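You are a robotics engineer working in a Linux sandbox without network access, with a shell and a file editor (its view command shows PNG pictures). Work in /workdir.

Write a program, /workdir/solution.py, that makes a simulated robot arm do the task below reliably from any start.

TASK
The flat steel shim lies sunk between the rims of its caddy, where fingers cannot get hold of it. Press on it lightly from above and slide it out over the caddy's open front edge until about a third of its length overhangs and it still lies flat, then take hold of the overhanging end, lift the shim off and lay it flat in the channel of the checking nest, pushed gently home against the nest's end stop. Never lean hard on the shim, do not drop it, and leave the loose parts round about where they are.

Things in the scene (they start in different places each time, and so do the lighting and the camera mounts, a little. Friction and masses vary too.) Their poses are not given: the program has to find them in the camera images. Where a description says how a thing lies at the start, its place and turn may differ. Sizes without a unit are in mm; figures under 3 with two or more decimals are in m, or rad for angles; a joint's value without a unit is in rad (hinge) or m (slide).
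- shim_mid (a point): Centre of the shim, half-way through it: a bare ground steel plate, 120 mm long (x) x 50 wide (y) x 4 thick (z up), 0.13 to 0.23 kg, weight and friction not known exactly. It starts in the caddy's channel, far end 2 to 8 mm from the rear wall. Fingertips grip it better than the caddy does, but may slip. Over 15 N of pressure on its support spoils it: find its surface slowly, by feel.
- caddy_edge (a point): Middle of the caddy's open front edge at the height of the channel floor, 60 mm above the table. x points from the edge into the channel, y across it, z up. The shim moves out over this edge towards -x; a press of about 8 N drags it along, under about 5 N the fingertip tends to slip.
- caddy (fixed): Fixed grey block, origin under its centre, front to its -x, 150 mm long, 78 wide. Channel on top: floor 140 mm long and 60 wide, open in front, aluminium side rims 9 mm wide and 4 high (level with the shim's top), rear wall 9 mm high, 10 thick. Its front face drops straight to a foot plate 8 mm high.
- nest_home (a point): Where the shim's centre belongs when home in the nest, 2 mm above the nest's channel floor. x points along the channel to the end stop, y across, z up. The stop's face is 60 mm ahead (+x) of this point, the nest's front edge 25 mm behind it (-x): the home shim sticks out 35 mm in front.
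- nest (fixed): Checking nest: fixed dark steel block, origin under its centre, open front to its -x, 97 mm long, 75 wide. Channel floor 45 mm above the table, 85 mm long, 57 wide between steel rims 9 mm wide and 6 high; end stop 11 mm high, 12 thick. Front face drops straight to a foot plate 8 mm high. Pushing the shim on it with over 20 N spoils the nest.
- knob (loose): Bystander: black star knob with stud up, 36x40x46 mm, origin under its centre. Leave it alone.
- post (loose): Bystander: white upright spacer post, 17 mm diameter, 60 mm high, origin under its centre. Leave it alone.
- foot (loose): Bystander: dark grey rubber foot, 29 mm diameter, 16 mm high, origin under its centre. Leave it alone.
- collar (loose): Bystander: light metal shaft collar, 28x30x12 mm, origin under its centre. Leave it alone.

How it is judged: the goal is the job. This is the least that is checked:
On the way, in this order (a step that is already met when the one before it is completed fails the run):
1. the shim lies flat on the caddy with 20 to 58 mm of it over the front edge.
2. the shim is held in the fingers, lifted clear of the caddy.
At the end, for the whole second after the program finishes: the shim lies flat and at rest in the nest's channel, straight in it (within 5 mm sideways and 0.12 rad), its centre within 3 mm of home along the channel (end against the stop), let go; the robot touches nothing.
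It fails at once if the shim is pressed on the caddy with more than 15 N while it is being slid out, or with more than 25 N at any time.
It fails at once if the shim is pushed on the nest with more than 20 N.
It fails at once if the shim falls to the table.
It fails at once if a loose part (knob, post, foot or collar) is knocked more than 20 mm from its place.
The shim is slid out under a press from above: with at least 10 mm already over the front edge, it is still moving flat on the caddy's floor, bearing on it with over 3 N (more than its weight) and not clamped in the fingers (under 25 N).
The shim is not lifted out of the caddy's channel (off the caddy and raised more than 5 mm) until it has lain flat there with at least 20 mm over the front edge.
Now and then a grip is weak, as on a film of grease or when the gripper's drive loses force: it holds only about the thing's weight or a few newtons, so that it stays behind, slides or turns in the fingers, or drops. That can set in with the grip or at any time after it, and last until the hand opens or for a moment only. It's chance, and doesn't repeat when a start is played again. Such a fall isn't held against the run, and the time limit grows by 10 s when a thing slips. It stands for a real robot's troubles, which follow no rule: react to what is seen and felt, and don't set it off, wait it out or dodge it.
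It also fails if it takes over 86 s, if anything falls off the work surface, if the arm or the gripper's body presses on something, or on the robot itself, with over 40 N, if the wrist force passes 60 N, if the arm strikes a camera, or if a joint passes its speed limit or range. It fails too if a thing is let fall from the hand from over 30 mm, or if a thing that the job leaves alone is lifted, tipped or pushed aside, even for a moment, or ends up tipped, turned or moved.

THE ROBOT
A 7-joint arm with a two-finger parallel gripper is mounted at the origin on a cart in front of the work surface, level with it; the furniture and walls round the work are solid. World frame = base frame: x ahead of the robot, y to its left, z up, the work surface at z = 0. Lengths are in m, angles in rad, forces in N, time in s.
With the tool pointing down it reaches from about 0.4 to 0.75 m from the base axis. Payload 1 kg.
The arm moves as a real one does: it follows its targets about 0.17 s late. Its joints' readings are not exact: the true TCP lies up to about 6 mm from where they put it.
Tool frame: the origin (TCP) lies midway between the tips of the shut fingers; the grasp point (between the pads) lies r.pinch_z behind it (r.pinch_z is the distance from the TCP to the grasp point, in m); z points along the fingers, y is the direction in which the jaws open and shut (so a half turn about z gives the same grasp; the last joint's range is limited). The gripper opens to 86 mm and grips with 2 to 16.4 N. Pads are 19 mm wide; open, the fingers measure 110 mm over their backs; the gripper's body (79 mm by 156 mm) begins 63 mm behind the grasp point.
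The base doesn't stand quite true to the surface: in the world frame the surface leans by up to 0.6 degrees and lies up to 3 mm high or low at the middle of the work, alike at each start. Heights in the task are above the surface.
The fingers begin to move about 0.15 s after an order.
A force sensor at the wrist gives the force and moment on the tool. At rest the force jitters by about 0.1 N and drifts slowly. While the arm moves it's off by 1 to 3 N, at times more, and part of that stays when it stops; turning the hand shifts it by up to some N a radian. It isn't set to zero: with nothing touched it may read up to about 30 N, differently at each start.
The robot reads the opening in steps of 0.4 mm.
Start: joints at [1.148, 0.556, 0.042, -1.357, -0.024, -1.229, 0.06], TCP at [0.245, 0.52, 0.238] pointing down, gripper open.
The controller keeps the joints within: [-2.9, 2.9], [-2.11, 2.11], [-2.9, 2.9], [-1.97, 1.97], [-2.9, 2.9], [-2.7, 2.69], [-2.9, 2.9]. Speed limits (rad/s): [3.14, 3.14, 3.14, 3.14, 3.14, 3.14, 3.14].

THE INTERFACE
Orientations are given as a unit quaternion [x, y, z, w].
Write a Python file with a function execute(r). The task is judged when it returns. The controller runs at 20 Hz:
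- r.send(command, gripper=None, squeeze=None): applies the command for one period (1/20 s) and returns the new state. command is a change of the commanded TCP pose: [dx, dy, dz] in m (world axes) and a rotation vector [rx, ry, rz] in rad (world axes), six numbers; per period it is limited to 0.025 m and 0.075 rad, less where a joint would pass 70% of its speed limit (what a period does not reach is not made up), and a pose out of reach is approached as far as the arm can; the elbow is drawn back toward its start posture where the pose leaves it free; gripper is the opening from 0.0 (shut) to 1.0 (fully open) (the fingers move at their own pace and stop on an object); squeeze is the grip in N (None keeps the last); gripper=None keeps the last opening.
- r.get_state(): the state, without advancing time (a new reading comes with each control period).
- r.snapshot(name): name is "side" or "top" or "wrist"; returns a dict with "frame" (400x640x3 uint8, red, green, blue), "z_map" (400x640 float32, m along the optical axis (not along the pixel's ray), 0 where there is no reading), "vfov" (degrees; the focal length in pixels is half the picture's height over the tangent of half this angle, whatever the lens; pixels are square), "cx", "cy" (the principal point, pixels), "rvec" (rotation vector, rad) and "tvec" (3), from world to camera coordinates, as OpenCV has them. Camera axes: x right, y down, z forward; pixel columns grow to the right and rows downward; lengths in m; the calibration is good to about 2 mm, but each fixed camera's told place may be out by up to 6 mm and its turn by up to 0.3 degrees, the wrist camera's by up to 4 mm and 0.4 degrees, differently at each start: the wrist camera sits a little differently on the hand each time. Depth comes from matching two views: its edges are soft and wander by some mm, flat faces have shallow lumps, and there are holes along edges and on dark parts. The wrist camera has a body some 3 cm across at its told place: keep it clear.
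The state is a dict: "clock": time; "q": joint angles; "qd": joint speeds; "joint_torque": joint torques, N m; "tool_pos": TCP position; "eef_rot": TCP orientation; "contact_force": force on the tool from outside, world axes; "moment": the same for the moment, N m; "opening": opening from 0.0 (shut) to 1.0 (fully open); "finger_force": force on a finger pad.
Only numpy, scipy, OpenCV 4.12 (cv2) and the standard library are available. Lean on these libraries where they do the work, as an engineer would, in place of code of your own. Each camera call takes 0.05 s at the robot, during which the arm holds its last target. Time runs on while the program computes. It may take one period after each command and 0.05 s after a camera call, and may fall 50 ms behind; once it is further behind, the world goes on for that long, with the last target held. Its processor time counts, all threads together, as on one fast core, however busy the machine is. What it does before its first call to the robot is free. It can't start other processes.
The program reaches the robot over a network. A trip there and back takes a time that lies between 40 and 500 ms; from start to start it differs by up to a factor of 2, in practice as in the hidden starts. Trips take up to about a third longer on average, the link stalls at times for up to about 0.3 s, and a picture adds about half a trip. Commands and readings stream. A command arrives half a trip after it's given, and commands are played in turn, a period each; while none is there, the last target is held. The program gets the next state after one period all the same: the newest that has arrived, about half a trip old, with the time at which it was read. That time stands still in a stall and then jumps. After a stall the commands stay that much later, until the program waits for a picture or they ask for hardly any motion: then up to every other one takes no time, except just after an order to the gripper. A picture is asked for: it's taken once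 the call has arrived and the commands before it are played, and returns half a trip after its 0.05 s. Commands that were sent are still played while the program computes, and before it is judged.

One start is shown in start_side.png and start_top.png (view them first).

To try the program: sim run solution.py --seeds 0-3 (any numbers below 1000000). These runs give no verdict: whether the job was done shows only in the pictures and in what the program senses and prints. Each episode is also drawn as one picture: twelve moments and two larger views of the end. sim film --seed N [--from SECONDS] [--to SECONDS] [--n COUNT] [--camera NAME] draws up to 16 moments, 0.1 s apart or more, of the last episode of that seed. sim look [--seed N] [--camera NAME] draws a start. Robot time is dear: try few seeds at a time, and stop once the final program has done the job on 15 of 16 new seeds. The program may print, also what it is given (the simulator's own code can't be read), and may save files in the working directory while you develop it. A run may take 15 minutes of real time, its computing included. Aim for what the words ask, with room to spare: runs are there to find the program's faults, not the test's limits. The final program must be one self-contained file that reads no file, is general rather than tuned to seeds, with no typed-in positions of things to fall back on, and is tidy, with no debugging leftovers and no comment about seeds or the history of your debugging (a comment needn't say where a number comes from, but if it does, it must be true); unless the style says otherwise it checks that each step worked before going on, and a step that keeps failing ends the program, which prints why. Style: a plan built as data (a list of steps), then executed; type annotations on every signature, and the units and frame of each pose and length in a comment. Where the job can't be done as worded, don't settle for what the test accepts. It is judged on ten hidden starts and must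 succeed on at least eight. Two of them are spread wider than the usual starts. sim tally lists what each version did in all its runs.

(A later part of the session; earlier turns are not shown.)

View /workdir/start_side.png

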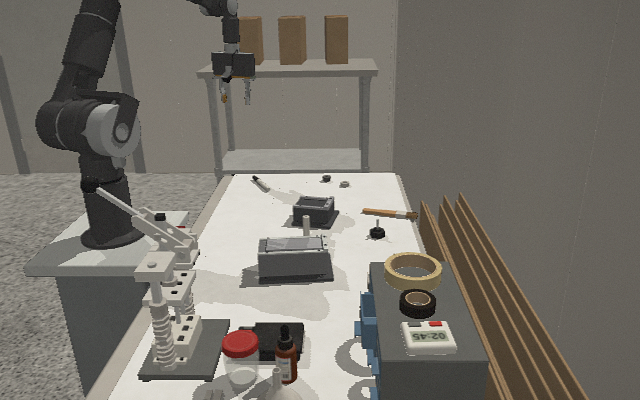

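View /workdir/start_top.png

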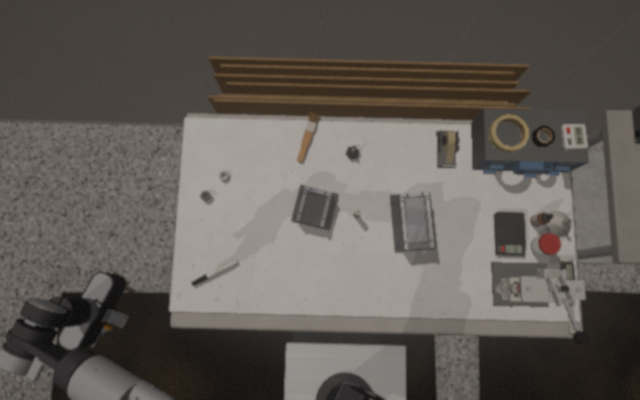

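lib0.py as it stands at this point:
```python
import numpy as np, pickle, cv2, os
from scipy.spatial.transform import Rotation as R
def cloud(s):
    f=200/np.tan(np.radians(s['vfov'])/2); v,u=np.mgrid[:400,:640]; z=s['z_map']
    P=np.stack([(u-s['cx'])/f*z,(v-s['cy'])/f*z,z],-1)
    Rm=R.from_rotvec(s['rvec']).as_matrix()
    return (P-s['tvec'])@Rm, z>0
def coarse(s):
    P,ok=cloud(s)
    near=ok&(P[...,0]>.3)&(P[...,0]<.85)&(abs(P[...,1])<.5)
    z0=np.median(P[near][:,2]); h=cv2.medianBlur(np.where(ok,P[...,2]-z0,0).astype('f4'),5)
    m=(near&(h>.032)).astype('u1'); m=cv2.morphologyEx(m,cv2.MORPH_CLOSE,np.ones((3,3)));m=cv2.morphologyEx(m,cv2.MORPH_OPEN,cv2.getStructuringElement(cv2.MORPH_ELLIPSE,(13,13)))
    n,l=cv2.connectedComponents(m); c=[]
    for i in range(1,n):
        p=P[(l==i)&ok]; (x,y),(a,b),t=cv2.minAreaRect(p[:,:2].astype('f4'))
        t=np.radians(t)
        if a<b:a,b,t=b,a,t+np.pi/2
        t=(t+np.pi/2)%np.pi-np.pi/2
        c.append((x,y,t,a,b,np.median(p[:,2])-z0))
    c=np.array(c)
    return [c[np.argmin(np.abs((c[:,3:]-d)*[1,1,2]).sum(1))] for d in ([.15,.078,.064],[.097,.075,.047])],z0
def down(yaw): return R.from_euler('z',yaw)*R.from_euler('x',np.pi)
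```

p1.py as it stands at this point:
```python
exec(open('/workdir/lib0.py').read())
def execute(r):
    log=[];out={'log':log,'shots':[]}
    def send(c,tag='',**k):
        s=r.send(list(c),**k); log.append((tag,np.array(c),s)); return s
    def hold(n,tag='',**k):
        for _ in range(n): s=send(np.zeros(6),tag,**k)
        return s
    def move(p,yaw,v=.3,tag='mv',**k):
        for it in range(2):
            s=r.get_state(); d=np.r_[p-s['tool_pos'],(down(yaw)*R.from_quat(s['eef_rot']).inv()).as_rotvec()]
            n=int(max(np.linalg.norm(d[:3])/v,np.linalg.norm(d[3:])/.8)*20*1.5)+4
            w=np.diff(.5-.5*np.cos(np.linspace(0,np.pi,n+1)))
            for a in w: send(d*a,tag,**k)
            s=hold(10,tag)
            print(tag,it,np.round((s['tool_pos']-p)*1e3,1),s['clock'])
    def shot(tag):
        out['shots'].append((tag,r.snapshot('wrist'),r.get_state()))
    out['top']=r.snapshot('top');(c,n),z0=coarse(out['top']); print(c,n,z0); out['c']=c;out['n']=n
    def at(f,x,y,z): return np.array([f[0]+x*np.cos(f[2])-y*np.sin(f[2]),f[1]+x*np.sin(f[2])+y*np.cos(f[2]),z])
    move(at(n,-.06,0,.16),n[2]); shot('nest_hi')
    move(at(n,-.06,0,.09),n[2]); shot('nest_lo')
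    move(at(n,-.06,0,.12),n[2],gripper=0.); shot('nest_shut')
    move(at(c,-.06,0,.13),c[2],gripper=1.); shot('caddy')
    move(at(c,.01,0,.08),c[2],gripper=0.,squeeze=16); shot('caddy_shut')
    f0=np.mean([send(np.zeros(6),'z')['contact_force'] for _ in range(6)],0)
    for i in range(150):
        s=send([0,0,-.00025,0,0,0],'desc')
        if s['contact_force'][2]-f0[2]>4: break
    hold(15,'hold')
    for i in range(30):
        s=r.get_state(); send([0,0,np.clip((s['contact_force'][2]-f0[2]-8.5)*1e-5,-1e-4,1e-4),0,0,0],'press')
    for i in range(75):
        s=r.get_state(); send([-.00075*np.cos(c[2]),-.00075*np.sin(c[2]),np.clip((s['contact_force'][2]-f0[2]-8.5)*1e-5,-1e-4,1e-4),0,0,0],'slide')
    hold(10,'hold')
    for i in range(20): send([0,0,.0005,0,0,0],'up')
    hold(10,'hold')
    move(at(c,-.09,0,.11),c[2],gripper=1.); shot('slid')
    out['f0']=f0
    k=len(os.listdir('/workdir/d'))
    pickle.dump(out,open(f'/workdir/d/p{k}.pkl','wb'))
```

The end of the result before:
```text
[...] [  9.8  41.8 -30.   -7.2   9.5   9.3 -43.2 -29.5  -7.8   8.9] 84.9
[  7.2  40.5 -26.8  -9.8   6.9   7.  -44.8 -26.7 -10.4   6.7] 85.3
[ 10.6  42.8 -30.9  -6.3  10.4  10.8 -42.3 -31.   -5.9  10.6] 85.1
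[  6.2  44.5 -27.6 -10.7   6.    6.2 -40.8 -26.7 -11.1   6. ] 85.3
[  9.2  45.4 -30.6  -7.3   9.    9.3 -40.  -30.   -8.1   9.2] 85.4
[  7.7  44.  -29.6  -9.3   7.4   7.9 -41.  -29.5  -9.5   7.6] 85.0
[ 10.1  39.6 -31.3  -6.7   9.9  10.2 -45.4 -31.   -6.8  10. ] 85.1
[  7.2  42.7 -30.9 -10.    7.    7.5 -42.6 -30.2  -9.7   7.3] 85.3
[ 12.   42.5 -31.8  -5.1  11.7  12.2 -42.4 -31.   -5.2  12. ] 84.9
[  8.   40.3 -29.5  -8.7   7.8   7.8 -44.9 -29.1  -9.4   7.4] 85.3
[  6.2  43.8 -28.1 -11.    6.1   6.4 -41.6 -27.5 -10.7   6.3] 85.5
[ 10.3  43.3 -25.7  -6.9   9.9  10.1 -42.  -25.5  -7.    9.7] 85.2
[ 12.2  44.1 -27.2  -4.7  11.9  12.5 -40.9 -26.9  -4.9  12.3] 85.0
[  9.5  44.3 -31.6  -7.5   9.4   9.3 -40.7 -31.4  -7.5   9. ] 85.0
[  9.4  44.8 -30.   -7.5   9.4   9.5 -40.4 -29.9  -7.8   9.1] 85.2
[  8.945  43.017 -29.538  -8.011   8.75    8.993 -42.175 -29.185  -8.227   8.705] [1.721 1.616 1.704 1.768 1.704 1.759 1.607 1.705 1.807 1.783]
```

```bash
cd /workdir; cat > v5.py <<'E'
from lib0 import *
from scipy.optimize import least_squares
np.set_printoptions(linewidth=200,suppress=True,precision=3)
S=[l[2] for fn in ['d/p6.pkl','d/p7.pkl'] for l in pickle.load(open(fn,'rb'))['log']][::12]
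def fk(q,p,sg):
    T=np.eye(4)
    offs=[[0,0,0],[0,p[4],p[0]],[0,0,p[1]],[p[5],p[7],0],[p[6],0,p[2]],[0,0,0],[0,p[8],p[3]]]
    for i,a in enumerate('zyzyzyz'):
        M=np.eye(4);M[:3,3]=offs[i];M[:3,:3]=R.from_euler(a,q[i]*sg[i]).as_matrix();T=T@M
    return T
for sg in [(1,1,a,-1,b,-1,1) for a in(1,-1) for b in (1,-1)]:
    f=least_squares(lambda p:np.concatenate([fk(s['q'],p,sg)[:3,3]-s['tool_pos'] for s in S]),[.3,.4,.4,.3,0,0,0,0,0],max_nfev=30); print(sg,f.x,np.abs(f.fun).max())
    p=f.x
    print(np.array([fk([0,q2,0,-1.97,0,-(np.pi-q2-1.97),0],p,sg)[[0,2],3] for q2 in np.arange(0,1,.1)]).T)
E
python3 v5.py
```

```text
(1, 1, 1, -1, 1, -1, 1) [ 0.282  0.453  0.352  0.309  0.094 -0.     0.    -0.073 -0.046] 2.1427237761884044e-10
[[ 0.324  0.354  0.381  0.403  0.422  0.436  0.446  0.452  0.453  0.449]
 [ 0.289  0.255  0.219  0.179  0.138  0.095  0.051  0.006 -0.039 -0.084]]
(1, 1, 1, -1, -1, -1, 1) [-0.029  0.456  0.351  0.001  0.09  -0.001 -0.    -0.161  0.047] 0.00436149620508941
[[ 0.323  0.353  0.38   0.403  0.422  0.437  0.447  0.453  0.454  0.451]
 [ 0.289  0.256  0.219  0.18   0.139  0.096  0.051  0.006 -0.039 -0.084]]
(1, 1, -1, -1, 1, -1, 1) [-0.627  0.443  0.347 -0.6   -0.274  0.006 -0.013  0.316 -0.07 ] 0.02432272002984759
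[[ 0.33   0.361  0.388  0.41   0.429  0.444  0.454  0.459  0.46   0.456]
 [ 0.293  0.258  0.221  0.181  0.139  0.095  0.05   0.005 -0.041 -0.087]]
(1, 1, -1, -1, -1, -1, 1) [-1.729  0.735  0.25  -1.263  0.033 -0.188 -0.058 -0.027 -0.049] 0.0997454833865612
[[ 0.065  0.134  0.201  0.266  0.329  0.388  0.444  0.495  0.541  0.582]
 [ 0.225  0.215  0.198  0.175  0.145  0.109  0.068  0.021 -0.031 -0.087]]
```

```bash
cd /workdir; cat > solution.py <<'E'
"""Slide a steel shim out of its caddy, pick it up and seat it in the checking nest.

Units are m, rad, N and s throughout. A Pose is a 4x4 matrix, in the world (base) frame unless
its comment says otherwise. The other frames are:
  tool     origin at the TCP, z along the fingers, y across the jaws, x towards the wrist camera
  fixture  origin in the middle of the open front edge at floor height, x into the channel, z up
  shim     origin at its centre, x along it away from the end that is gripped, z out of its top
The job is the list PLAN at the end of the file; execute() works through it.
"""
from dataclasses import dataclass, field
from typing import Any, Callable, Iterator, Optional

import cv2
import numpy as np
from scipy.spatial.transform import Rotation

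Array = np.ndarray
Pose = np.ndarray


@dataclass(frozen=True)
class Block:
    """Shape of a fixture (m, fixture frame)."""
    name: str
    length: float
    width: float
    floor: float           # channel floor above the table
    channel_length: float
    channel_width: float
    rim: float             # side rims above the floor
    wall: float            # rear wall or end stop above the floor


CADDY = Block("caddy", 0.150, 0.078, 0.060, 0.140, 0.060, 0.004, 0.009)
NEST = Block("nest", 0.097, 0.075, 0.045, 0.085, 0.057, 0.006, 0.011)
FOOT_HEIGHT, FOOT_MARGIN = 0.008, 0.012                        # m, foot plate round a fixture
SHIM_LENGTH, SHIM_WIDTH, SHIM_THICKNESS = 0.120, 0.050, 0.004  # m
BENCH_X, BENCH_Y = (0.30, 0.82), (-0.48, 0.48)                 # m, world: the area searched

PERIOD = 0.05                # s
JAW_SPAN = 0.086             # m, full opening
PAD_FRONT = 0.009            # m, tool x of the fingers' faces towards the camera
PAD_TOP = -0.0275            # m, tool z of the pads' upper edge
SHOULDER = np.array([0.0, 0.0, 0.282])  # m, world
WRIST_TO_TCP = 0.309         # m, along tool z
SHORTEST_REACH = 0.468       # m, shoulder to wrist with the elbow a little short of its limit

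OVERHANG, LEAST_OVERHANG = 0.040, 0.032  # m of shim in front of the caddy: aim, and enough
GRIP_INSET = 0.020           # m, from the shim's end to the middle of the pads
GRIP_DEPTH = 0.009           # m, from the grip point to the TCP along tool z
EDGE_CLEARANCE = 0.015       # m, from the middle of the pads to a fixture's front face
JAWS_ASTRIDE = 0.064         # m, opening that passes the shim with room on both sides
CARRY_HEIGHT = 0.170         # m, world z of the TCP: even a dangling shim clears the post
STOP_GAP = 0.004             # m, left before the end stop when the shim is laid down
PRESS = 8.0                  # N, fingertips on the shim while sliding it
FIRM_GRIP, LIGHT_GRIP = 16.4, 5.0  # N; the light grip slips before the nest is overloaded
GREATEST_DROOP = 0.15        # rad, turn in the fingers beyond which the grip counts as slipped


class StepFailed(Exception):
    """A step did not have the effect it should."""


def require(condition: bool, reason: str) -> None:
    if not condition:
        raise StepFailed(reason)


# ---------------------------------------------------------------- geometry

def shift(x: float = 0.0, y: float = 0.0, z: float = 0.0) -> Pose:
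    pose = np.eye(4)
    pose[:3, 3] = x, y, z
    return pose


def turn(axis: str, angle: float) -> Pose:
    pose = np.eye(4)
    pose[:3, :3] = Rotation.from_euler(axis, angle).as_matrix()
    return pose


def frame(origin: Array, along: Array, up: Array) -> Pose:
    """Pose at `origin` with z along `up` and x as near to `along` as that allows."""
    z = up / np.linalg.norm(up)
    y = np.cross(z, along)
    y /= np.linalg.norm(y)
    pose = shift(*origin)
    pose[:3, :3] = np.column_stack([np.cross(y, z), y, z])
    return pose


def relative(base: Pose, pose: Pose) -> Pose:
    """`pose` in the frame `base`."""
    return np.linalg.inv(base) @ pose


def local(base: Pose, points: Array) -> Array:
    """`points` (..., 3) in the frame `base`."""
    return (points - base[:3, 3]) @ base[:3, :3]


def rotation_vector(start: Pose, end: Pose) -> Array:
    """Turn from `start` to `end` (rad, world axes)."""
    return Rotation.from_matrix(end[:3, :3] @ start[:3, :3].T).as_rotvec()


def bearing(pose: Pose) -> float:
    """Direction of the pose's origin from the base axis (rad)."""
    return float(np.arctan2(pose[1, 3], pose[0, 3]))


def tilt(pose: Pose) -> float:
    """Angle between the pose's z axis and that of the frame it is given in (rad)."""
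    return float(np.arccos(np.clip(pose[2, 2], -1.0, 1.0)))


def hand_at(point: Pose, depth: float = 0.0, lean: float = 0.0) -> Pose:
    """Tool pose pointing down through `point`, the TCP `depth` past it, leaning towards its x."""
    return point @ turn("y", lean) @ turn("x", np.pi) @ shift(z=depth)


def least_lean(*hands: Callable[[float], Pose]) -> float:
    """Smallest lean (rad) at which the elbow can fold enough for all these tool poses."""
    for size in np.arange(0.0, 0.55, 0.01):
        for lean in (size, -size):
            wrists = [(hand(lean) @ shift(z=-WRIST_TO_TCP))[:3, 3] for hand in hands]
            if min(np.linalg.norm(wrist - SHOULDER) for wrist in wrists) >= SHORTEST_REACH:
                return float(lean)
    raise StepFailed("the place is too near the robot's base")


def within_reach(hand: Pose, pivot: Pose) -> Pose:
    """`hand`, leant about the jaw axis through `pivot` (tool frame) as far as reach demands."""
    def leant(lean: float) -> Pose:
        return hand @ pivot @ turn("y", -lean) @ np.linalg.inv(pivot)
    return leant(least_lean(leant))


# ---------------------------------------------------------------- the arm

class Arm:
    """The robot, with a running account of its commanded tool pose."""

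    def __init__(self, robot: Any) -> None:
        self.robot = robot
        self.state = robot.get_state()
        self.target = self.pose

    @property
    def pose(self) -> Pose:
        pose = shift(*self.state["tool_pos"])
        pose[:3, :3] = Rotation.from_quat(self.state["eef_rot"]).as_matrix()
        return pose

    @property
    def force(self) -> Array:
        """Raw force on the tool (N, world axes)."""
        return np.asarray(self.state["contact_force"])

    @property
    def opening(self) -> float:
        """Gap between the pads (m)."""
        return self.state["opening"] * JAW_SPAN

    def command(self, target: Pose, **jaws: float) -> None:
        """Spend one period going to `target`."""
        change = np.r_[target[:3, 3] - self.target[:3, 3], rotation_vector(self.target, target)]
        self.state = self.robot.send(change.tolist(), **jaws)
        self.target = target

    def drift(self, velocity: Array) -> None:
        """Spend one period at `velocity` (m/s, world axes)."""
        self.command(shift(*(velocity * PERIOD)) @ self.target)

    def wait(self, seconds: float) -> None:
        for _ in range(round(seconds / PERIOD)):
            self.command(self.target)

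    def settle(self) -> None:
        """Wait until fresh readings show the arm at rest."""
        self.wait(0.25)
        for _ in range(30):
            before, clock = self.pose, self.state["clock"]
            self.wait(0.1)
            moved = np.linalg.norm(self.pose[:3, 3] - before[:3, 3])
            if self.state["clock"] > clock and moved < 0.0004:
                return

    def tare(self) -> Array:
        """Mean force reading at rest (N, world axes)."""
        readings = []
        for _ in range(4):
            self.wait(PERIOD)
            readings.append(self.force)
        return np.mean(readings, axis=0)

    def order_jaws(self, opening: float, squeeze: float = FIRM_GRIP) -> None:
        self.command(self.target, gripper=opening / JAW_SPAN, squeeze=squeeze)

    def await_jaws(self) -> None:
        """Wait until fresh readings show the fingers at rest."""
        self.wait(0.35)
        for _ in range(20):
            before, clock = self.opening, self.state["clock"]
            self.wait(0.15)
            if self.state["clock"] > clock + 0.1 and abs(self.opening - before) < 0.0005:
                return

    def path(self, goal: Pose, speed: float) -> Iterator[Pose]:
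        """Smooth path to `goal`, a pose per period; it curves round the base as the arm swings."""
        first, swing = bearing(self.target), bearing(goal) - bearing(self.target)
        start, end = turn("z", -first) @ self.target, turn("z", -first - swing) @ goal
        twist = rotation_vector(start, end)
        distance = np.linalg.norm(goal[:3, 3] - self.target[:3, 3])
        angle = np.linalg.norm(twist + [0.0, 0.0, swing])
        duration = max(distance / speed, np.sqrt(distance / 0.2), angle / 0.8,
                       np.linalg.norm(twist) / 1.2, 0.2)
        for share in 0.5 - 0.5 * np.cos(np.linspace(0.0, np.pi, int(duration / PERIOD) + 2)[1:]):
            pose = shift(*(start[:3, 3] + share * (end[:3, 3] - start[:3, 3])))
            pose[:3, :3] = Rotation.from_rotvec(share * twist).as_matrix() @ start[:3, :3]
            yield turn("z", first + share * swing) @ pose

    def move(self, goal: Pose, speed: float = 0.25, limit: float = np.inf) -> None:
        """Go to `goal` at a mean `speed` (m/s); fail if the force changes by over `limit` (N)."""
        zero = self.force
        for pose in self.path(goal, speed):
            self.command(pose)
            require(np.linalg.norm(self.force - zero) < limit, "met something on the way")

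    def rise_to(self, height: float, speed: float = 0.25) -> None:
        """Go straight up until the TCP is at least at `height` (m, world z)."""
        if height > self.target[2, 3]:
            self.move(shift(z=height - self.target[2, 3]) @ self.target, speed)

    def arrive(self, goal: Pose) -> None:
        """Come to rest at `goal`, making up for any motion that the controller left out."""
        self.move(goal)
        self.settle()
        if np.linalg.norm(self.pose[:3, 3] - goal[:3, 3]) > 0.002:
            self.target = self.pose
            self.move(goal)
            self.settle()
        require(np.linalg.norm(self.pose[:3, 3] - goal[:3, 3]) < 0.008, "the pose is out of reach")


# ---------------------------------------------------------------- vision

@dataclass
class Fixture:
    block: Block
    pose: Pose  # the fixture frame

    def relief(self, points: Array) -> Array:
        """Height above the table (m) of the fixture under world `points`, a little widened."""
        block, slack = self.block, 0.0015
        x, y, _ = local(self.pose, points).T
        outside = np.maximum(abs(x - block.length / 2) - block.length / 2, abs(y) - block.width / 2)
        body = outside < 2 * slack
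        return np.select(
            [body & (x > block.channel_length - slack),
             body & (abs(y) > block.channel_width / 2 - slack), body, outside < FOOT_MARGIN],
            [block.floor + block.wall, block.floor + block.rim, block.floor, FOOT_HEIGHT])

    def holds(self, shim: Pose) -> bool:
        """Whether the shim lies flat on the channel floor."""
        seat = relative(self.pose, shim)
        return bool(0.0 < seat[0, 3] < self.block.channel_length and abs(seat[1, 3]) < 0.008
                    and abs(seat[2, 3] - SHIM_THICKNESS / 2) < 0.002
                    and abs(seat[1, 0]) < 0.2 and tilt(seat) < 0.035)

    def overhang(self, shim: Pose) -> float:
        """Length of shim in front of the edge (m)."""
        return SHIM_LENGTH / 2 - relative(self.pose, shim)[0, 3]


def camera_pose(shot: dict) -> Pose:
    to_camera = shift(*np.ravel(shot["tvec"]))
    to_camera[:3, :3] = cv2.Rodrigues(np.asarray(shot["rvec"], float))[0]
    return np.linalg.inv(to_camera)


def focal_length(shot: dict) -> float:
    """In pixels."""
    return shot["z_map"].shape[0] / 2 / np.tan(np.radians(shot["vfov"]) / 2)


def back_project(shot: dict, camera: Pose) -> Array:
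    """One point per pixel (m), in the frame that `camera` is given in."""
    depth = shot["z_map"]
    rows, columns = np.indices(depth.shape, np.float32)
    scale = depth / focal_length(shot)
    points = np.dstack([(columns - shot["cx"]) * scale, (rows - shot["cy"]) * scale, depth])
    return cv2.transform(points.astype(np.float32), camera[:3])


def tidy(mask: Array, size: int) -> Array:
    """`mask` without pinholes and without parts thinner than `size` pixels."""
    closed = cv2.morphologyEx(mask.astype(np.uint8), cv2.MORPH_CLOSE, np.ones((3, 3), np.uint8))
    return cv2.morphologyEx(closed, cv2.MORPH_OPEN, np.ones((size, size), np.uint8)) > 0


def regions(mask: Array, least_pixels: int) -> list[Array]:
    """The connected parts of `mask`, largest first."""
    _, labels, stats, _ = cv2.connectedComponentsWithStats(mask.astype(np.uint8), connectivity=4)
    areas = stats[1:, cv2.CC_STAT_AREA]
    return [labels == i + 1 for i in np.argsort(-areas)[:6] if areas[i] >= least_pixels]


def fit_rectangle(points: Array, plane: Pose) -> tuple[Pose, Array]:
    """Rectangle round `points` in the xy plane of `plane`: pose (x lengthwise) and size (m)."""
    flat = local(plane, points)[:, :2]
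    _, (a, b), degrees = cv2.minAreaRect((flat * 1000).astype(np.float32))
    angle = np.radians(degrees) + (0.0 if a > b else np.pi / 2)
    angle = (angle + np.pi / 2) % np.pi - np.pi / 2

    def extent(trial: float) -> Array:
        return np.percentile(flat @ turn("z", trial)[:2, :2], [0.3, 99.7], axis=0)

    angle = min(angle + np.arange(-0.03, 0.031, 0.003),
                key=lambda trial: np.ptp(extent(trial), axis=0).prod())
    low, high = extent(angle)
    return plane @ turn("z", angle) @ shift(*(low + high) / 2), high - low


class View:
    """A depth picture as world points, levelled on the table seen in it."""

    def __init__(self, shot: dict, camera: Pose) -> None:
        self.shot, self.camera = shot, camera
        self.valid = shot["z_map"] > 0
        self.points = back_project(shot, camera)
        self.table = self.fit_table()  # z out of the table's surface
        self.height = cv2.transform(self.points, np.linalg.inv(self.table)[2:3])  # m above it

    def fit_table(self) -> Pose:
        x, y, z = self.points[::4, ::4][self.valid[::4, ::4]].astype(float).T
        bench = ((BENCH_X[0] < x) & (x < BENCH_X[1]) & (BENCH_Y[0] < y) & (y < BENCH_Y[1])
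                 & (abs(z) < 0.025))
        require(bench.sum() > 300, "the table is not in the picture")
        terms, z = np.column_stack([x, y, np.ones_like(x)])[bench], z[bench]
        fit = np.array([0.0, 0.0, np.median(z)])
        for tolerance in (0.010, 0.005, 0.003, 0.002):
            near = abs(terms @ fit - z) < tolerance
            fit = np.linalg.lstsq(terms[near], z[near], rcond=None)[0]
        return frame(np.array([0.0, 0.0, fit[2]]), np.array([1.0, 0.0, 0.0]),
                     np.array([-fit[0], -fit[1], 1.0]))

    def spot_fixture(self, block: Block) -> Fixture:
        """Rough pose from overhead, by matching the block's outline at the height of its top."""
        cell, top = 0.004, block.floor + 0.003
        x, y = np.meshgrid(np.arange(*BENCH_X, cell), np.arange(*BENCH_Y, cell))
        grid = np.dstack([x, y, np.full_like(x, top)])
        rays = cv2.transform(grid, relative(self.camera, self.table)[:3])
        pixels = rays[..., :2] / rays[..., 2:] * focal_length(self.shot)
        pixels += self.shot["cx"], self.shot["cy"]
        height = cv2.medianBlur(np.where(self.valid, self.height, 0).astype(np.float32), 3)
        height = cv2.remap(height, pixels.astype(np.float32), None, cv2.INTER_NEAREST)
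        level = (abs(height - top) < 0.010).astype(np.float32)
        offsets = np.dstack(np.meshgrid(*[np.arange(-26, 27) * cell] * 2))
        matches = []
        for yaw in np.arange(-1.5, 1.51, 0.05):
            outside = (abs(offsets @ turn("z", yaw)[:2, :2])
                       - [block.length / 2, block.width / 2]).max(axis=2)
            body, ring = outside < 0, (outside >= 0) & (outside < 0.014)
            scores = cv2.filter2D(level, -1, (body / body.sum() - ring / ring.sum()))
            matches.append((scores.max(), yaw, scores.argmax()))
        score, yaw, index = max(matches)
        require(score > 0.5, f"no {block.name} in the overhead picture")
        centre = self.table @ shift(x.flat[index], y.flat[index], block.floor)
        return Fixture(block, centre @ turn("z", yaw) @ shift(x=-block.length / 2))

    def measure_fixture(self, rough: Fixture) -> Fixture:
        """Exact pose from close by, from the outline of the block's top."""
        block = rough.block
        centre = rough.pose @ shift(x=block.length / 2)
        x, y, _ = cv2.split(cv2.transform(self.points, np.linalg.inv(centre)[:3]))
        top = (self.valid & (abs(self.height - block.floor - 0.006) < 0.009)
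               & (abs(x) < block.length / 2 + 0.03) & (abs(y) < block.width / 2 + 0.03))
        parts = regions(tidy(top, 3), 2000)
        require(bool(parts), f"the {block.name} is not in the picture")
        points, heights = self.points[parts[0] & top], self.height[parts[0] & top]
        plane = frame((self.table @ shift(z=block.floor))[:3, 3], centre[:3, 0], self.table[:3, 2])
        centre, size = fit_rectangle(points[::2], plane)
        require(abs(size - [block.length, block.width]).max() < 0.006,
                f"the {block.name}'s outline has the wrong size")
        pose = centre @ shift(x=-block.length / 2)
        rear = heights[local(pose, points)[:, 0] > block.channel_length + 0.002]
        require(abs(np.median(rear) - block.floor - block.wall) < 0.003,
                f"the {block.name} does not open towards the robot")
        return Fixture(block, pose)

    def apart_from_hand(self, hand: Pose, opening: float) -> Array:
        """Mask of the pixels that show something other than the gripper."""
        x, y, z = cv2.split(cv2.transform(self.points, np.linalg.inv(hand)[:3]))
        fingers = (abs(x) < 0.014) & (abs(abs(y) - opening / 2 - 0.011) < 0.012) & (z < 0.004)
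        return self.valid & (z > -0.036) & ~fingers

    def find_shim(self, scene: Array, fixtures: list[Fixture]) -> Optional[Pose]:
        """The flat patch of the shim's size, among pixels `scene`, above table and fixtures."""
        proud = scene & (self.height > SHIM_THICKNESS / 2)
        for fixture in fixtures:
            proud[proud] = self.height[proud] > fixture.relief(self.points[proud]) + 0.002
        box = np.ones((3, 3), np.uint8)
        depth = cv2.medianBlur(self.shot["z_map"], 5)
        smooth = cv2.morphologyEx(depth, cv2.MORPH_GRADIENT, box) < 0.008
        for core in regions(tidy(proud & smooth, 5), 800):
            points = self.points[core & proud].astype(float)
            for tolerance in (0.004, 0.002, 0.0015):
                middle = points.mean(axis=0)
                axes = np.linalg.eigh(np.cov(points.T))[1]
                inliers = abs((points - middle) @ axes[:, 0]) < tolerance
                points = points[inliers] if inliers.sum() > 400 else points
            up = axes[:, 0] * np.sign(axes[:, 0] @ (self.camera[:3, 3] - middle))
            plane = frame(middle, axes[:, 2], up)
            points = self.points[proud & (cv2.dilate(core.astype(np.uint8), box, iterations=2) > 0)]
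            points = points[abs(local(plane, points)[:, 2]) < 0.002]
            if len(points) > 0.7 * core.sum():
                pose, size = fit_rectangle(points[::2], plane)
                if (abs(size - [SHIM_LENGTH, SHIM_WIDTH]) < [0.009, 0.006]).all():
                    return pose @ shift(z=-SHIM_THICKNESS / 2)
        return None


def mount_error(shot: dict, mount: Pose) -> Pose:
    """Shift (tool frame) that puts the open fingers in a wrist picture where they really are."""
    points = back_project(shot, mount)[shot["z_map"] > 0]
    x, y, z = points.T
    marks = []
    for side in (1, -1):
        finger = points[(abs(z + 0.029) < 0.021) & (abs(x) < 0.02) & (abs(side * y - 0.048) < 0.018)]
        require(len(finger) > 300, "the fingers are not in the wrist picture")
        fx, fy, fz = finger.T
        front = np.percentile(fx, 80)
        pad = np.median(fy[(fz > -0.021) & (abs(front - fx - 0.0085) < 0.0055)])
        front = np.median(fx[(side * (fy - pad) > 0.004) & (fx > front - 0.002)])
        marks.append([front, pad, np.percentile(fz[abs(fy - pad) < 0.001], 3)])
    error = [PAD_FRONT, 0.0, PAD_TOP] - np.mean(marks, axis=0)
    require(np.linalg.norm(error) < 0.009, "the fingers are not where they should be seen")
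    return shift(*error)


# ---------------------------------------------------------------- the job

@dataclass
class Job:
    """What is known so far."""
    arm: Arm
    told_mount: Pose = field(default_factory=shift)  # wrist camera as told, tool frame
    mount: Pose = field(default_factory=shift)       # wrist camera as measured, tool frame
    fixtures: dict[Block, Fixture] = field(default_factory=dict)
    shim: Pose = field(default_factory=shift)        # where it was last seen
    held: Optional[Pose] = None                      # the shim in the tool frame, while gripped
    view: Optional[View] = None                      # the latest wrist picture
    hand: Pose = field(default_factory=shift)        # the tool when that picture was taken

    def photograph(self) -> View:
        shot = self.arm.robot.snapshot("wrist")
        self.arm.wait(PERIOD)
        self.hand = camera_pose(shot) @ np.linalg.inv(self.told_mount)
        self.view = View(shot, self.hand @ self.mount)
        return self.view

    def see_shim(self) -> Optional[Pose]:
        """The shim as the wrist camera sees it now, x pointing away from the TCP's end of it."""
        view = self.photograph()
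        shim = view.find_shim(view.apart_from_hand(self.hand, self.arm.opening),
                              list(self.fixtures.values()))
        if shim is None:
            return None
        flip = local(shim, self.hand[:3, 3])[0] > 0
        self.shim = shim @ turn("z", np.pi) if flip else shim
        return self.shim

    def go_over(self, goal: Pose) -> None:
        """Come to rest at `goal`, crossing at a height that clears the things on the table."""
        arm = self.arm
        far = np.linalg.norm(goal[:2, 3] - arm.target[:2, 3]) > 0.12
        arm.rise_to(0.12 if far else min(goal[2, 3], 0.09))
        arm.arrive(goal)

    def face(self, subject: Pose, distance: float = 0.085) -> None:
        """Put `subject` in the clear part of the wrist picture, `distance` past the fingertips."""
        self.go_over(within_reach(hand_at(subject) @ shift(x=-0.055, z=-distance),
                                  shift(x=0.055, z=distance)))

    def in_jaws(self) -> bool:
        return abs(self.arm.opening - SHIM_WIDTH) < 0.004

    def check_grip(self) -> None:
        """Fail unless the shim is seen to sit in the fingers as it was gripped."""
        require(self.in_jaws(), "the shim has left the fingers")
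        shim = self.see_shim()
        require(shim is not None, "the shim is not seen in the fingers")
        held = relative(self.hand, shim)
        require(np.linalg.norm(rotation_vector(self.held, held)) < GREATEST_DROOP,
                "the shim has turned in the fingers")
        require(abs(relative(self.held, held)[0, 3]) < 0.005, "the shim has slid in the fingers")
        self.held = held


GRIP_POINT = shift(z=-GRIP_DEPTH)  # tool frame
LAID = shift(x=NEST.channel_length - SHIM_LENGTH / 2 - STOP_GAP, z=SHIM_THICKNESS / 2)  # nest frame


def locate_fixtures(job: Job) -> None:
    robot = job.arm.robot
    shot = robot.snapshot("wrist")
    job.told_mount = relative(job.arm.pose, camera_pose(shot))
    job.mount = mount_error(shot, job.told_mount) @ job.told_mount
    shot = robot.snapshot("top")
    view = View(shot, camera_pose(shot))
    job.fixtures = {block: view.spot_fixture(block) for block in (CADDY, NEST)}


def survey(job: Job, block: Block) -> None:
    rough = job.fixtures[block]
    job.face(rough.pose @ shift(x=block.length / 2 - 0.01))
    job.fixtures[block] = job.photograph().measure_fixture(rough)


def free_hand(job: Job) -> None:
    """Put a shim that has slipped in the fingers down flat on the caddy, and let go."""
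    arm = job.arm
    arm.settle()
    if job.in_jaws() and job.see_shim() is not None:
        if not any(fixture.holds(job.shim) for fixture in job.fixtures.values()):
            set_down(job)
    job.held = None
    arm.order_jaws(JAWS_ASTRIDE)
    arm.await_jaws()


def set_down(job: Job) -> None:
    raise StepFailed("not written yet")


def find_shim(job: Job) -> None:
    if job.see_shim() is not None:
        return
    raise StepFailed("the shim is not in sight")


def slide_out(job: Job) -> None:
    """Land the shut fingertips on the shim while already moving, and drag it under a light press.

    Starting the drag from rest would reverse the friction in the shoulder and double the press.
    """
    arm, caddy = job.arm, job.fixtures[CADDY]
    speed, run_up, clearance, coast = 0.015, 0.012, 0.003, 0.008  # m/s, m, m, m
    seat = relative(caddy.pose, job.shim)
    travel = OVERHANG - caddy.overhang(job.shim) - coast
    start = caddy.pose @ shift(seat[0, 3] + 0.042, seat[1, 3], SHIM_THICKNESS + clearance)
    end = caddy.pose @ shift(0.018, 0.0, SHIM_THICKNESS)
    lean = least_lean(lambda lean: hand_at(end, lean=lean))
    start = hand_at(shift(z=PAD_FRONT * abs(np.sin(lean))) @ start, lean=lean)
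    outward, up = end[:3, 3] - start[:3, 3], caddy.pose[:3, 2]
    outward -= up * (outward @ up)
    outward /= np.linalg.norm(outward)

    arm.order_jaws(0.0)
    job.go_over(shift(*(0.010 * up - run_up / 2 * outward)) @ start)
    zero = arm.tare()
    arm.move(start, 0.03, limit=5.0)
    dragged_from, clock = None, arm.state["clock"]
    for _ in range(round(10.0 / PERIOD)):
        press = (arm.force - zero) @ up
        x = local(caddy.pose, arm.pose[:3, 3])[0]
        if dragged_from is None and press > 4.0:
            dragged_from = x
        if (dragged_from is not None and dragged_from - x > travel) or x < 0.025 or press > 12.5:
            break
        fresh, clock = arm.state["clock"] > clock, arm.state["clock"]
        arm.drift(speed * outward + 0.0004 * (press - PRESS) * fresh * up)
    arm.move(shift(z=0.02) @ arm.target, 0.06)
    arm.order_jaws(JAWS_ASTRIDE)
    job.face(caddy.pose @ shift(x=0.025))
    shim = job.see_shim()
    require(shim is not None and caddy.holds(shim), "the shim is not seen flat on the caddy")
    require(caddy.overhang(shim) > LEAST_OVERHANG, "the shim does not overhang enough")


def grasp(job: Job) -> None:
    """Grip the shim across its width near the overhanging end."""
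    arm, inset = job.arm, GRIP_INSET
    for fixture in job.fixtures.values():
        if fixture.holds(job.shim):
            inset = min(inset, fixture.overhang(job.shim) - EDGE_CLEARANCE)
    grip = shift(x=inset - SHIM_LENGTH / 2)  # shim frame
    source, destination = job.shim @ grip, job.fixtures[NEST].pose @ LAID @ grip
    lean = least_lean(lambda lean: hand_at(source, GRIP_DEPTH, lean),
                      lambda lean: hand_at(destination, GRIP_DEPTH, lean))
    hand = hand_at(source, GRIP_DEPTH, lean)
    job.go_over(shift(z=0.025) @ hand)
    arm.move(hand, 0.03, limit=6.0)
    arm.settle()
    arm.order_jaws(0.0)
    arm.await_jaws()
    require(job.in_jaws(), "the fingers did not close on the shim")
    job.held = relative(arm.pose, job.shim)


def lift(job: Job) -> None:
    job.arm.rise_to(job.arm.target[2, 3] + 0.025, 0.04)
    job.arm.wait(0.15)
    job.check_grip()


def over_nest(job: Job, height: float) -> Pose:
    """Tool pose that holds the shim `height` (m) above the place where it is laid."""
    shim = job.fixtures[NEST].pose @ shift(z=height) @ LAID
    return within_reach(shim @ np.linalg.inv(job.held), GRIP_POINT)


def carry(job: Job) -> None:
    arm = job.arm
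    arm.rise_to(CARRY_HEIGHT, 0.15)
    job.check_grip()
    goal = over_nest(job, 0.0)
    arm.move(shift(z=CARRY_HEIGHT - goal[2, 3]) @ goal, 0.2)
    job.check_grip()
    arm.move(over_nest(job, 0.018), 0.12, limit=7.0)
    arm.settle()
    job.check_grip()


def lay(job: Job) -> None:
    """Lower the shim between the rims until the floor is felt."""
    arm, nest = job.arm, job.fixtures[NEST]
    arm.arrive(over_nest(job, 0.012))
    zero, up, down = arm.tare(), nest.pose[:3, 2], over_nest(job, 0.0)[:3, 3]
    for _ in range(round(8.0 / PERIOD)):
        load, height = (arm.force - zero) @ up, (arm.pose[:3, 3] - down) @ up
        if load > (2.5 if height < 0.001 else 6.0) or height < -0.003:
            break
        arm.drift(-0.004 * up)
    arm.settle()
    shim = job.see_shim()
    require(shim is not None and nest.holds(shim), "the shim does not lie flat in the nest")


def push_home(job: Job) -> None:
    """Push the lightly held shim along the channel until the stop is felt."""
    arm, nest = job.arm, job.fixtures[NEST]
    gap = nest.overhang(job.shim) - (SHIM_LENGTH - NEST.channel_length)
    arm.order_jaws(0.0, LIGHT_GRIP)
    arm.wait(0.2)
    zero, start, inward = arm.tare(), arm.pose[:3, 3], nest.pose[:3, 0]
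    for _ in range(round((gap + 0.015) / 0.005 / PERIOD)):
        push, travel = (zero - arm.force) @ inward, (arm.pose[:3, 3] - start) @ inward
        if push > (2.0 if travel > gap - 0.001 else 5.0) or travel > gap + 0.002:
            break
        arm.drift(0.005 * inward)
    arm.wait(0.2)
    require((arm.pose[:3, 3] - start) @ inward > gap - 0.002, "the shim stuck short of the stop")


def release(job: Job) -> None:
    arm = job.arm
    arm.order_jaws(JAWS_ASTRIDE)
    arm.await_jaws()
    require(arm.opening > SHIM_WIDTH + 0.008, "the fingers did not open")
    job.held = None
    arm.rise_to(arm.target[2, 3] + 0.035, 0.06)


def inspect(job: Job) -> None:
    nest = job.fixtures[NEST]
    job.face(nest.pose @ shift(x=0.025))
    shim = job.see_shim()
    require(shim is not None and nest.holds(shim), "the shim does not lie flat in the nest")
    gap = nest.overhang(shim) - (SHIM_LENGTH - NEST.channel_length)
    require(gap < 0.002, f"the shim lies {gap * 1000:.1f} mm short of the stop")


def sunk_in_caddy(job: Job) -> bool:
    caddy = job.fixtures[CADDY]
    return caddy.holds(job.shim) and caddy.overhang(job.shim) <= LEAST_OVERHANG


def outside_nest(job: Job) -> bool:
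    return not job.fixtures[NEST].holds(job.shim)


@dataclass(frozen=True)
class Step:
    name: str
    action: Callable[[Job], None]                    # raises StepFailed if its check fails
    resume_at: Optional[str] = None                  # step to go back to then; default: itself
    needed: Callable[[Job], bool] = lambda job: True
    tries: int = 3


PLAN = [
    Step("locate the fixtures", locate_fixtures),
    Step("survey the nest", lambda job: survey(job, NEST)),
    Step("survey the caddy", lambda job: survey(job, CADDY)),
    Step("free the hand", free_hand, needed=lambda job: job.arm.opening < SHIM_WIDTH + 0.008),
    Step("find the shim", find_shim),
    Step("slide it out", slide_out, "free the hand", sunk_in_caddy),
    Step("grasp it", grasp, "free the hand"),
    Step("lift it", lift, "free the hand", outside_nest),
    Step("carry it", carry, "free the hand", outside_nest),
    Step("lay it in the nest", lay, "free the hand", outside_nest),
    Step("push it home", push_home, "free the hand"),
    Step("let go", release),
    Step("inspect", inspect, "free the hand"),
]


def execute(r: Any) -> None:
    job = Job(Arm(r))
    names = [step.name for step in PLAN]
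    failures = dict.fromkeys(names, 0)
    index = 0
    while index < len(PLAN):
        step = PLAN[index]
        try:
            if step.needed(job):
                step.action(job)
            index += 1
        except StepFailed as reason:
            failures[step.name] += 1
            print(f"{job.arm.state['clock']:.1f} s: '{step.name}' failed: {reason}")
            if failures[step.name] >= step.tries:
                print(f"Giving up: '{step.name}' failed {step.tries} times.")
                return
            index = names.index(step.resume_at or step.name)
    print(f"{job.arm.state['clock']:.1f} s: the shim is home in the nest.")
E
cat > off.py <<'E'
import pickle,glob,time,numpy as np
from solution import *
np.set_printoptions(linewidth=200,suppress=True,precision=4)
def ps(T): return np.r_[T[:3,3]*1e3,np.degrees(np.arctan2(T[1,0],T[0,0]))].round(1)
for fn in sorted(glob.glob('d/s*.pkl'))[:18]:
    o=pickle.load(open(fn,'rb')); t=time.process_time(); v=View(o['top'],camera_pose(o['top']))
    print([ps(v.spot_fixture(b).pose@shift(x=b.length/2)) for b in (CADDY,NEST)],round(time.process_time()-t,2))
for fn in ['d/p6.pkl','d/p7.pkl']:
    o=pickle.load(open(fn,'rb')); v=View(o['top'],camera_pose(o['top'])); F={b:v.spot_fixture(b) for b in (CADDY,NEST)}
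    for tag,s,st in o['shots']:
        H=shift(*st['tool_pos']);H[:3,:3]=Rotation.from_quat(st['eef_rot']).as_matrix()
        if tag=='nest_hi': tm=relative(H,camera_pose(s)); m=mount_error(s,tm)@tm
        H=camera_pose(s)@np.linalg.inv(tm); t=time.process_time(); v=View(s,H@m)
        b=NEST if 'nest' in tag else CADDY
        if tag not in('slid','caddy_shut'):
            F[b]=v.measure_fixture(F[b]); print(tag,ps(F[b].pose))
        if b==CADDY:
            sh=v.find_shim(v.apart_from_hand(H,st['opening']*.086),list(F.values())); print(tag,None if sh is None else (ps(relative(F[b].pose,sh)),F[b].holds(sh)),round(time.process_time()-t,2))
E
python3 off.py
```

```text
[array([ 592. , -124. ,   65.2,    0. ]), array([520. , 140. ,  50. , -11.5])] 0.35
[array([515.9, 179.8,  66.8, -17.2]), array([655.9, -68.2,  51.2,   5.7])] 0.35
[array([551.9, 259.8,  63.4,  11.5]), array([468. , -72.2,  47. ,  -5.7])] 0.34
[array([ 631.5, -104.2,   62.9,   -8.6]), array([483.6, 211.8,  47.8,  11.5])] 0.34
[array([543.8,  63.5,  62.2, -11.5]), array([ 495.9, -224.3,   44.9,    8.6])] 0.35
[array([ 507.6, -264.3,   60.1,  -11.5]), array([655.7, 259.7,  48.7, -14.3])] 0.34
[array([524. ,  83.8,  62.6, -14.3]), array([ 420. , -208.1,   46.8,  -11.5])] 0.34
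[array([ 495.6, -236.2,   61.9,   -8.6]), array([655.7, 255.8,  49.5, -14.3])] 0.36
[array([ 523.9, -100.2,   65.1,   11.5]), array([511.9,  87.9,  50.5,   5.7])] 0.33
[array([580. , 195.7,  65. , -17.2]), array([ 496. , -228.2,   47.9,   -2.9])] 0.38
[array([ 559.8, -212. ,   66.9,   -5.7]), array([571.8, 160. ,  51.9,  11.5])] 0.31
[array([507.9, 107.8,  63.4,  -5.7]), array([ 547.9, -124.2,   47.6,   -0. ])] 0.32
[array([ 607.9, -140.4,   56.8,   17.2]), array([459.9, 219.7,  44.2,  -2.9])] 0.32
[array([563.8, 175.7,  65.8, -14.3]), array([551.9, -56.2,  49.6, -17.2])] 0.36
[array([564. , 131.8,  56.8, -14.3]), array([ 536. , -180.1,   41. ,  -11.5])] 0.36
[array([ 459.7, -220.1,   56.5,   -8.6]), array([547.8, 107.9,  42.6, -17.2])] 0.34
[array([583.7, 267.9,  63.5,  -2.9]), array([663.8, -68.1,  48.4,  -5.7])] 0.33
[array([ 507.8, -164.2,   58.5,    8.6]), array([523.9, 219.9,  44.7,  14.3])] 0.33
nest_hi [604.3 -78.8  48.4   7.7]
nest_lo [604.  -78.6  48.4   7.1]
nest_shut [603.8 -78.1  48.4   6.9]
caddy [444.6 199.1  63.5 -16.2]
caddy (array([  76.7,    2. ,    1.9, -179.6]), True) 0.06
caddy_shut None 0.06
slid (array([  25.1,    3.2,    2. , -178.7]), True) 0.04
nest_hi [415.8 212.8  48.2  -3. ]
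nest_lo [415.3 212.8  48.2  -3.4]
nest_shut [415.5 213.4  48.2  -3.8]
caddy [ 540.4 -173.1   62.4   14.6]
caddy (array([ 71.4,   1.5,   2. , 179.8]), True) 0.07
caddy_shut (array([  75.6,    1.6,    1.7, -179.8]), True) 0.04
slid (array([  23.2,    1. ,    2.1, -176.2]), True) 0.04
```

```bash
cd /workdir; python3 - <<'E'
s=open('solution.py').read()
a=s.index('def fit_rectangle'); b=s.index('class View:')
s=s[:a]+'''def fit_rectangle(points: Array, mask: Array, plane: Pose) -> tuple[Pose, Array]:
    """Rectangle in the xy plane of `plane` that fits the outline of `mask` in the picture `points`.

    Returns its pose (x lengthwise, within a quarter turn of the plane's x) and its size (m).
    """
    contours, _ = cv2.findContours(mask.astype(np.uint8), cv2.RETR_EXTERNAL, cv2.CHAIN_APPROX_NONE)
    columns, rows = max(contours, key=cv2.contourArea)[:, 0].T
    outline = local(plane, points[rows, columns])[:, :2] * 1000  # mm
    centre, size, degrees = cv2.minAreaRect(outline.astype(np.float32))
    angle = np.radians(degrees) + (0.0 if size[0] > size[1] else np.pi / 2)

    def distances(guess: Array) -> Array:
        return (abs((outline - guess[:2]) @ turn("z", guess[2])[:2, :2]) - guess[3:] / 2).max(axis=1)

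    fit = least_squares(distances, [*centre, angle, max(size), min(size)],
                        loss="cauchy", f_scale=0.7, x_scale="jac", max_nfev=20).x
    angle = (fit[2] + np.pi / 2) % np.pi - np.pi / 2
    return plane @ shift(*fit[:2] / 1000) @ turn("z", angle), fit[3:] / 1000


'''+s[b:]
s=s.replace("from scipy.spatial","from scipy.optimize import least_squares\nfrom scipy.spatial")
s=s.replace("centre, size = fit_rectangle(points[::2], plane)","centre, size = fit_rectangle(self.points, parts[0] & top, plane)")
a=s.index("            points = self.points[proud & (cv2.dilate"); b=s.index("                if (abs(size - [SHIM")
s=s[:a]+'''            face = proud & (cv2.dilate(core.astype(np.uint8), box, iterations=2) > 0)
            face[face] = abs(local(plane, self.points[face])[:, 2]) < 0.002
            if face.sum() > 0.7 * core.sum():
                pose, size = fit_rectangle(self.points, face, plane)
'''+s[b:]
open('solution.py','w').write(s)
E
sed -i 's/\[:18\]/[:0]/' off.py; python3 off.py
cat > harness.py <<'E'
# development only: logs everything solution.py senses
import pickle,os,time
_src=open('/workdir/solution.py').read()
import sys,types
S=types.ModuleType('S'); sys.modules['S']=S; exec(compile(_src,'solution.py','exec'),S.__dict__)
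import numpy as np, dataclasses, traceback
FAULT=None
class W:
    def __init__(s,r): s.r=r;s.log=[];s.shots=[];s.tag='';s.n=0;s.sq=16.4;s.weak=False;s.done=False;s.g=1.
    def get_state(s): return s.r.get_state()
    def send(s,c,**k):
        s.n+=1
        if FAULT: k=FAULT(s,k)
        st=s.r.send(c,**k); s.log.append((s.tag,c,st)); return st
    def snapshot(s,n):
        o=s.r.snapshot(n); s.shots.append((s.tag,n,o,s.r.get_state())); return o
def ps(T): return np.r_[T[:3,3]*1e3,np.degrees(S.Rotation.from_matrix(T[:3,:3]).as_euler('xyz'))].round(1).tolist()
def execute(r):
    w=W(r); J={}
    def wrap(st):
        def f(job):
            J['j']=job; w.tag=st.name; w.n=0; i=len(w.log)
            try: st.action(job)
            finally:
                F=np.array([l[2]['contact_force'] for l in w.log[i:]] or [[0,0,0]]); F=F-F[0]
                t=f"[{job.arm.state['clock']:5.1f}] {st.name:20s} dF {F.min(0).round(1)} {F.max(0).round(1)}"
                if len(job.fixtures)==2:
                    if 'survey' in st.name: t+=f" {ps(job.fixtures[S.NEST if 'nest' in st.name else S.CADDY].pose)}"
                    elif st.name in('lift it','carry it','grasp it') and job.held is not None: t+=f" held {ps(job.held)}"
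                    elif 'locate' not in st.name and st.name not in('let go','push it home'):
                        f_=min(job.fixtures.values(),key=lambda f:np.linalg.norm(f.pose[:3,3]-job.shim[:3,3])); t+=f" {f_.block.name} {ps(S.relative(f_.pose,job.shim))}"
                print(t)
        return dataclasses.replace(st,action=f)
    plan=S.PLAN; S.PLAN=[wrap(s) for s in plan]
    try: S.execute(w)
    except Exception: traceback.print_exc(file=sys.stdout)
    S.PLAN=plan
    j=J['j']; fn=f'/workdir/d/r{int(time.time()*10)%1000000}.pkl'; print(fn)
    pickle.dump(dict(log=w.log,shots=w.shots,fix={b.name:f.pose for b,f in j.fixtures.items()},mount=j.mount,told=j.told_mount),open(fn,'wb'))
E
sim run harness.py --seeds 0-1
```

```text
nest_hi [604.3 -78.3  48.4   7.2]
nest_lo [604.  -78.9  48.4   7.5]
nest_shut [604.  -78.5  48.4   7.3]
caddy [444.9 200.1  63.5 -16.9]
caddy (array([  76.5,    2. ,    1.9, -178.9]), True) 0.06
caddy_shut None 0.08
slid (array([  25. ,    2.5,    2. , -177.9]), True) 0.05
nest_hi [415.7 213.6  48.2  -3.7]
nest_lo [415.4 212.8  48.2  -3.4]
nest_shut [415.4 213.3  48.2  -3.6]
caddy [ 540.4 -173.4   62.4   14.8]
caddy (array([ 71.5,   1.5,   2. , 179.7]), True) 0.07
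caddy_shut (array([ 75.1,   1.7,   1.7, 179.8]), True) 0.05
slid (array([  23.2,    1. ,    2.1, -176.2]), True) 0.04
seed 0: ran (33.59 s, 0.31 s of it while the program computed)
  peaks (forces smoothed over 0.04 s; joint_speed as a share of its limit): {'wrist_N': 9.7, 'joint_speed': 0.36}
  printed:
    [  0.0] locate the fixtures  dF [0 0 0] [0 0 0]
    [  4.7] survey the nest      dF [-1.  -2.4 -1.3] [2.3 2.4 1.4] [604.3, -79.1, 48.5, 0.4, -0.5, 7.7]
    [  7.7] survey the caddy     dF [-1.3 -2.2 -2.2] [1.4 0.8 1.9] [444.9, 200.2, 63.6, 0.8, -0.4, -16.8]
    [  7.9] find the shim        dF [0. 0. 0.] [0. 0. 0.] caddy [76.7, 1.9, 1.9, 0.0, -0.0, 1.1]
    [ 17.0] slide it out         dF [-2.2 -2.5 -1.5] [3.8 0.7 9.3] caddy [22.3, 4.6, 2.1, 0.1, 0.0, -0.8]
    [ 19.9] grasp it             dF [-1.5 -1.1 -1.7] [0.4 0.9 2. ] held [39.9, -0.5, -9.2, -180.0, 0.1, -0.0]
    [ 20.9] lift it              dF [-0.4 -0.  -3.3] [1.1 1.2 0.4] held [39.3, -0.1, -8.4, 179.9, -0.7, -0.1]
    [ 25.4] carry it             dF [-1.8 -0.6 -1.2] [1.7 2.2 2. ] held [39.4, -0.0, -8.4, 179.9, -0.8, -0.1]
    [ 30.5] lay it in the nest   dF [-3.  -0.3 -0.2] [0.5 1.2 9.9] nest [21.4, -0.2, 2.7, -0.1, -2.3, -0.0]
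    30.5 s: 'lay it in the nest' failed: the shim does not lie flat in the nest
    [ 31.1] free the hand        dF [ 0.  -0.1  0. ] [0.2 0.2 0.3] nest [21.4, -0.2, 2.7, -0.0, -2.4, -0.1]
    31.1 s: 'free the hand' failed: not written yet
    [ 31.6] free the hand        dF [-0.  -0.1 -0.2] [0.2 0.  0.1] nest [21.3, -0.2, 2.8, -0.1, -2.4, 0.0]
    31.6 s: 'free the hand' failed: not written yet
    [ 32.2] free the hand        dF [-0.1  0.  -0.2] [0.1 0.2 0. ] nest [21.4, -0.2, 2.8, -0.0, -2.5, 0.0]
    32.2 s: 'free the hand' failed: not written yet
    Giving up: 'free the hand' failed 3 times.
    /workdir/d/r234435.pkl
seed 1: ran (24.67 s, 0.17 s of it while the program computed)
  peaks (forces smoothed over 0.04 s; joint_speed as a share of its limit): {'wrist_N': 8.42, 'joint_speed': 0.3}
  printed:
    [  0.0] locate the fixtures  dF [0 0 0] [0 0 0]
    [  3.7] survey the nest      dF [-2.1 -0.6 -1.8] [2.1 1.1 1.8] [415.3, 212.9, 48.4, 0.5, -0.5, -3.0]
    [  6.1] survey the caddy     dF [-1.2 -1.6 -1.2] [1.9 0.7 1.3] [541.1, -173.5, 62.6, 0.0, -0.5, 15.0]
    [  6.3] find the shim        dF [0. 0. 0.] [0. 0. 0.] caddy [71.0, 1.6, 2.0, 0.0, 0.0, -0.6]
    [ 17.8] slide it out         dF [-1.1 -1.4 -1.6] [4.2 1.1 7.9] caddy [27.3, -0.1, 2.1, -0.1, 0.0, -0.1]
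    [ 20.6] grasp it             dF [-1.2 -1.  -1.1] [1.1 0.3 0.7] held [42.1, 0.2, -12.0, -180.0, 4.6, 0.0]
    [ 21.6] lift it              dF [-0.9 -0.3 -3.5] [1.2 0.4 0.1] held [42.1, 0.2, -12.0, -180.0, 4.6, 0.0]
    21.6 s: 'lift it' failed: the shim has turned in the fingers
    [ 22.2] free the hand        dF [-0.2  0.  -0.2] [0.2 0.3 0. ] caddy [25.6, 0.1, 20.0, -0.0, 9.5, 0.1]
    22.2 s: 'free the hand' failed: not written yet
    [ 22.8] free the hand        dF [-0.3 -0.5 -0. ] [0.  0.  0.3] caddy [25.5, -0.3, 20.0, -0.0, 9.4, -0.1]
    22.8 s: 'free the hand' failed: not written yet
    [ 23.3] free the hand        dF [-0.1 -0.2 -0.1] [0.3 0.1 0.2] caddy [25.8, 0.1, 20.0, 0.1, 9.4, -0.0]
    23.3 s: 'free the hand' failed: not written yet
    Giving up: 'free the hand' failed 3 times.
    /workdir/d/r234368.pkl
seed 0 drawn, picture: /workdir/pics/film_22_0.png
seed 1 drawn, picture: /workdir/pics/film_22_1.png
2 run
```

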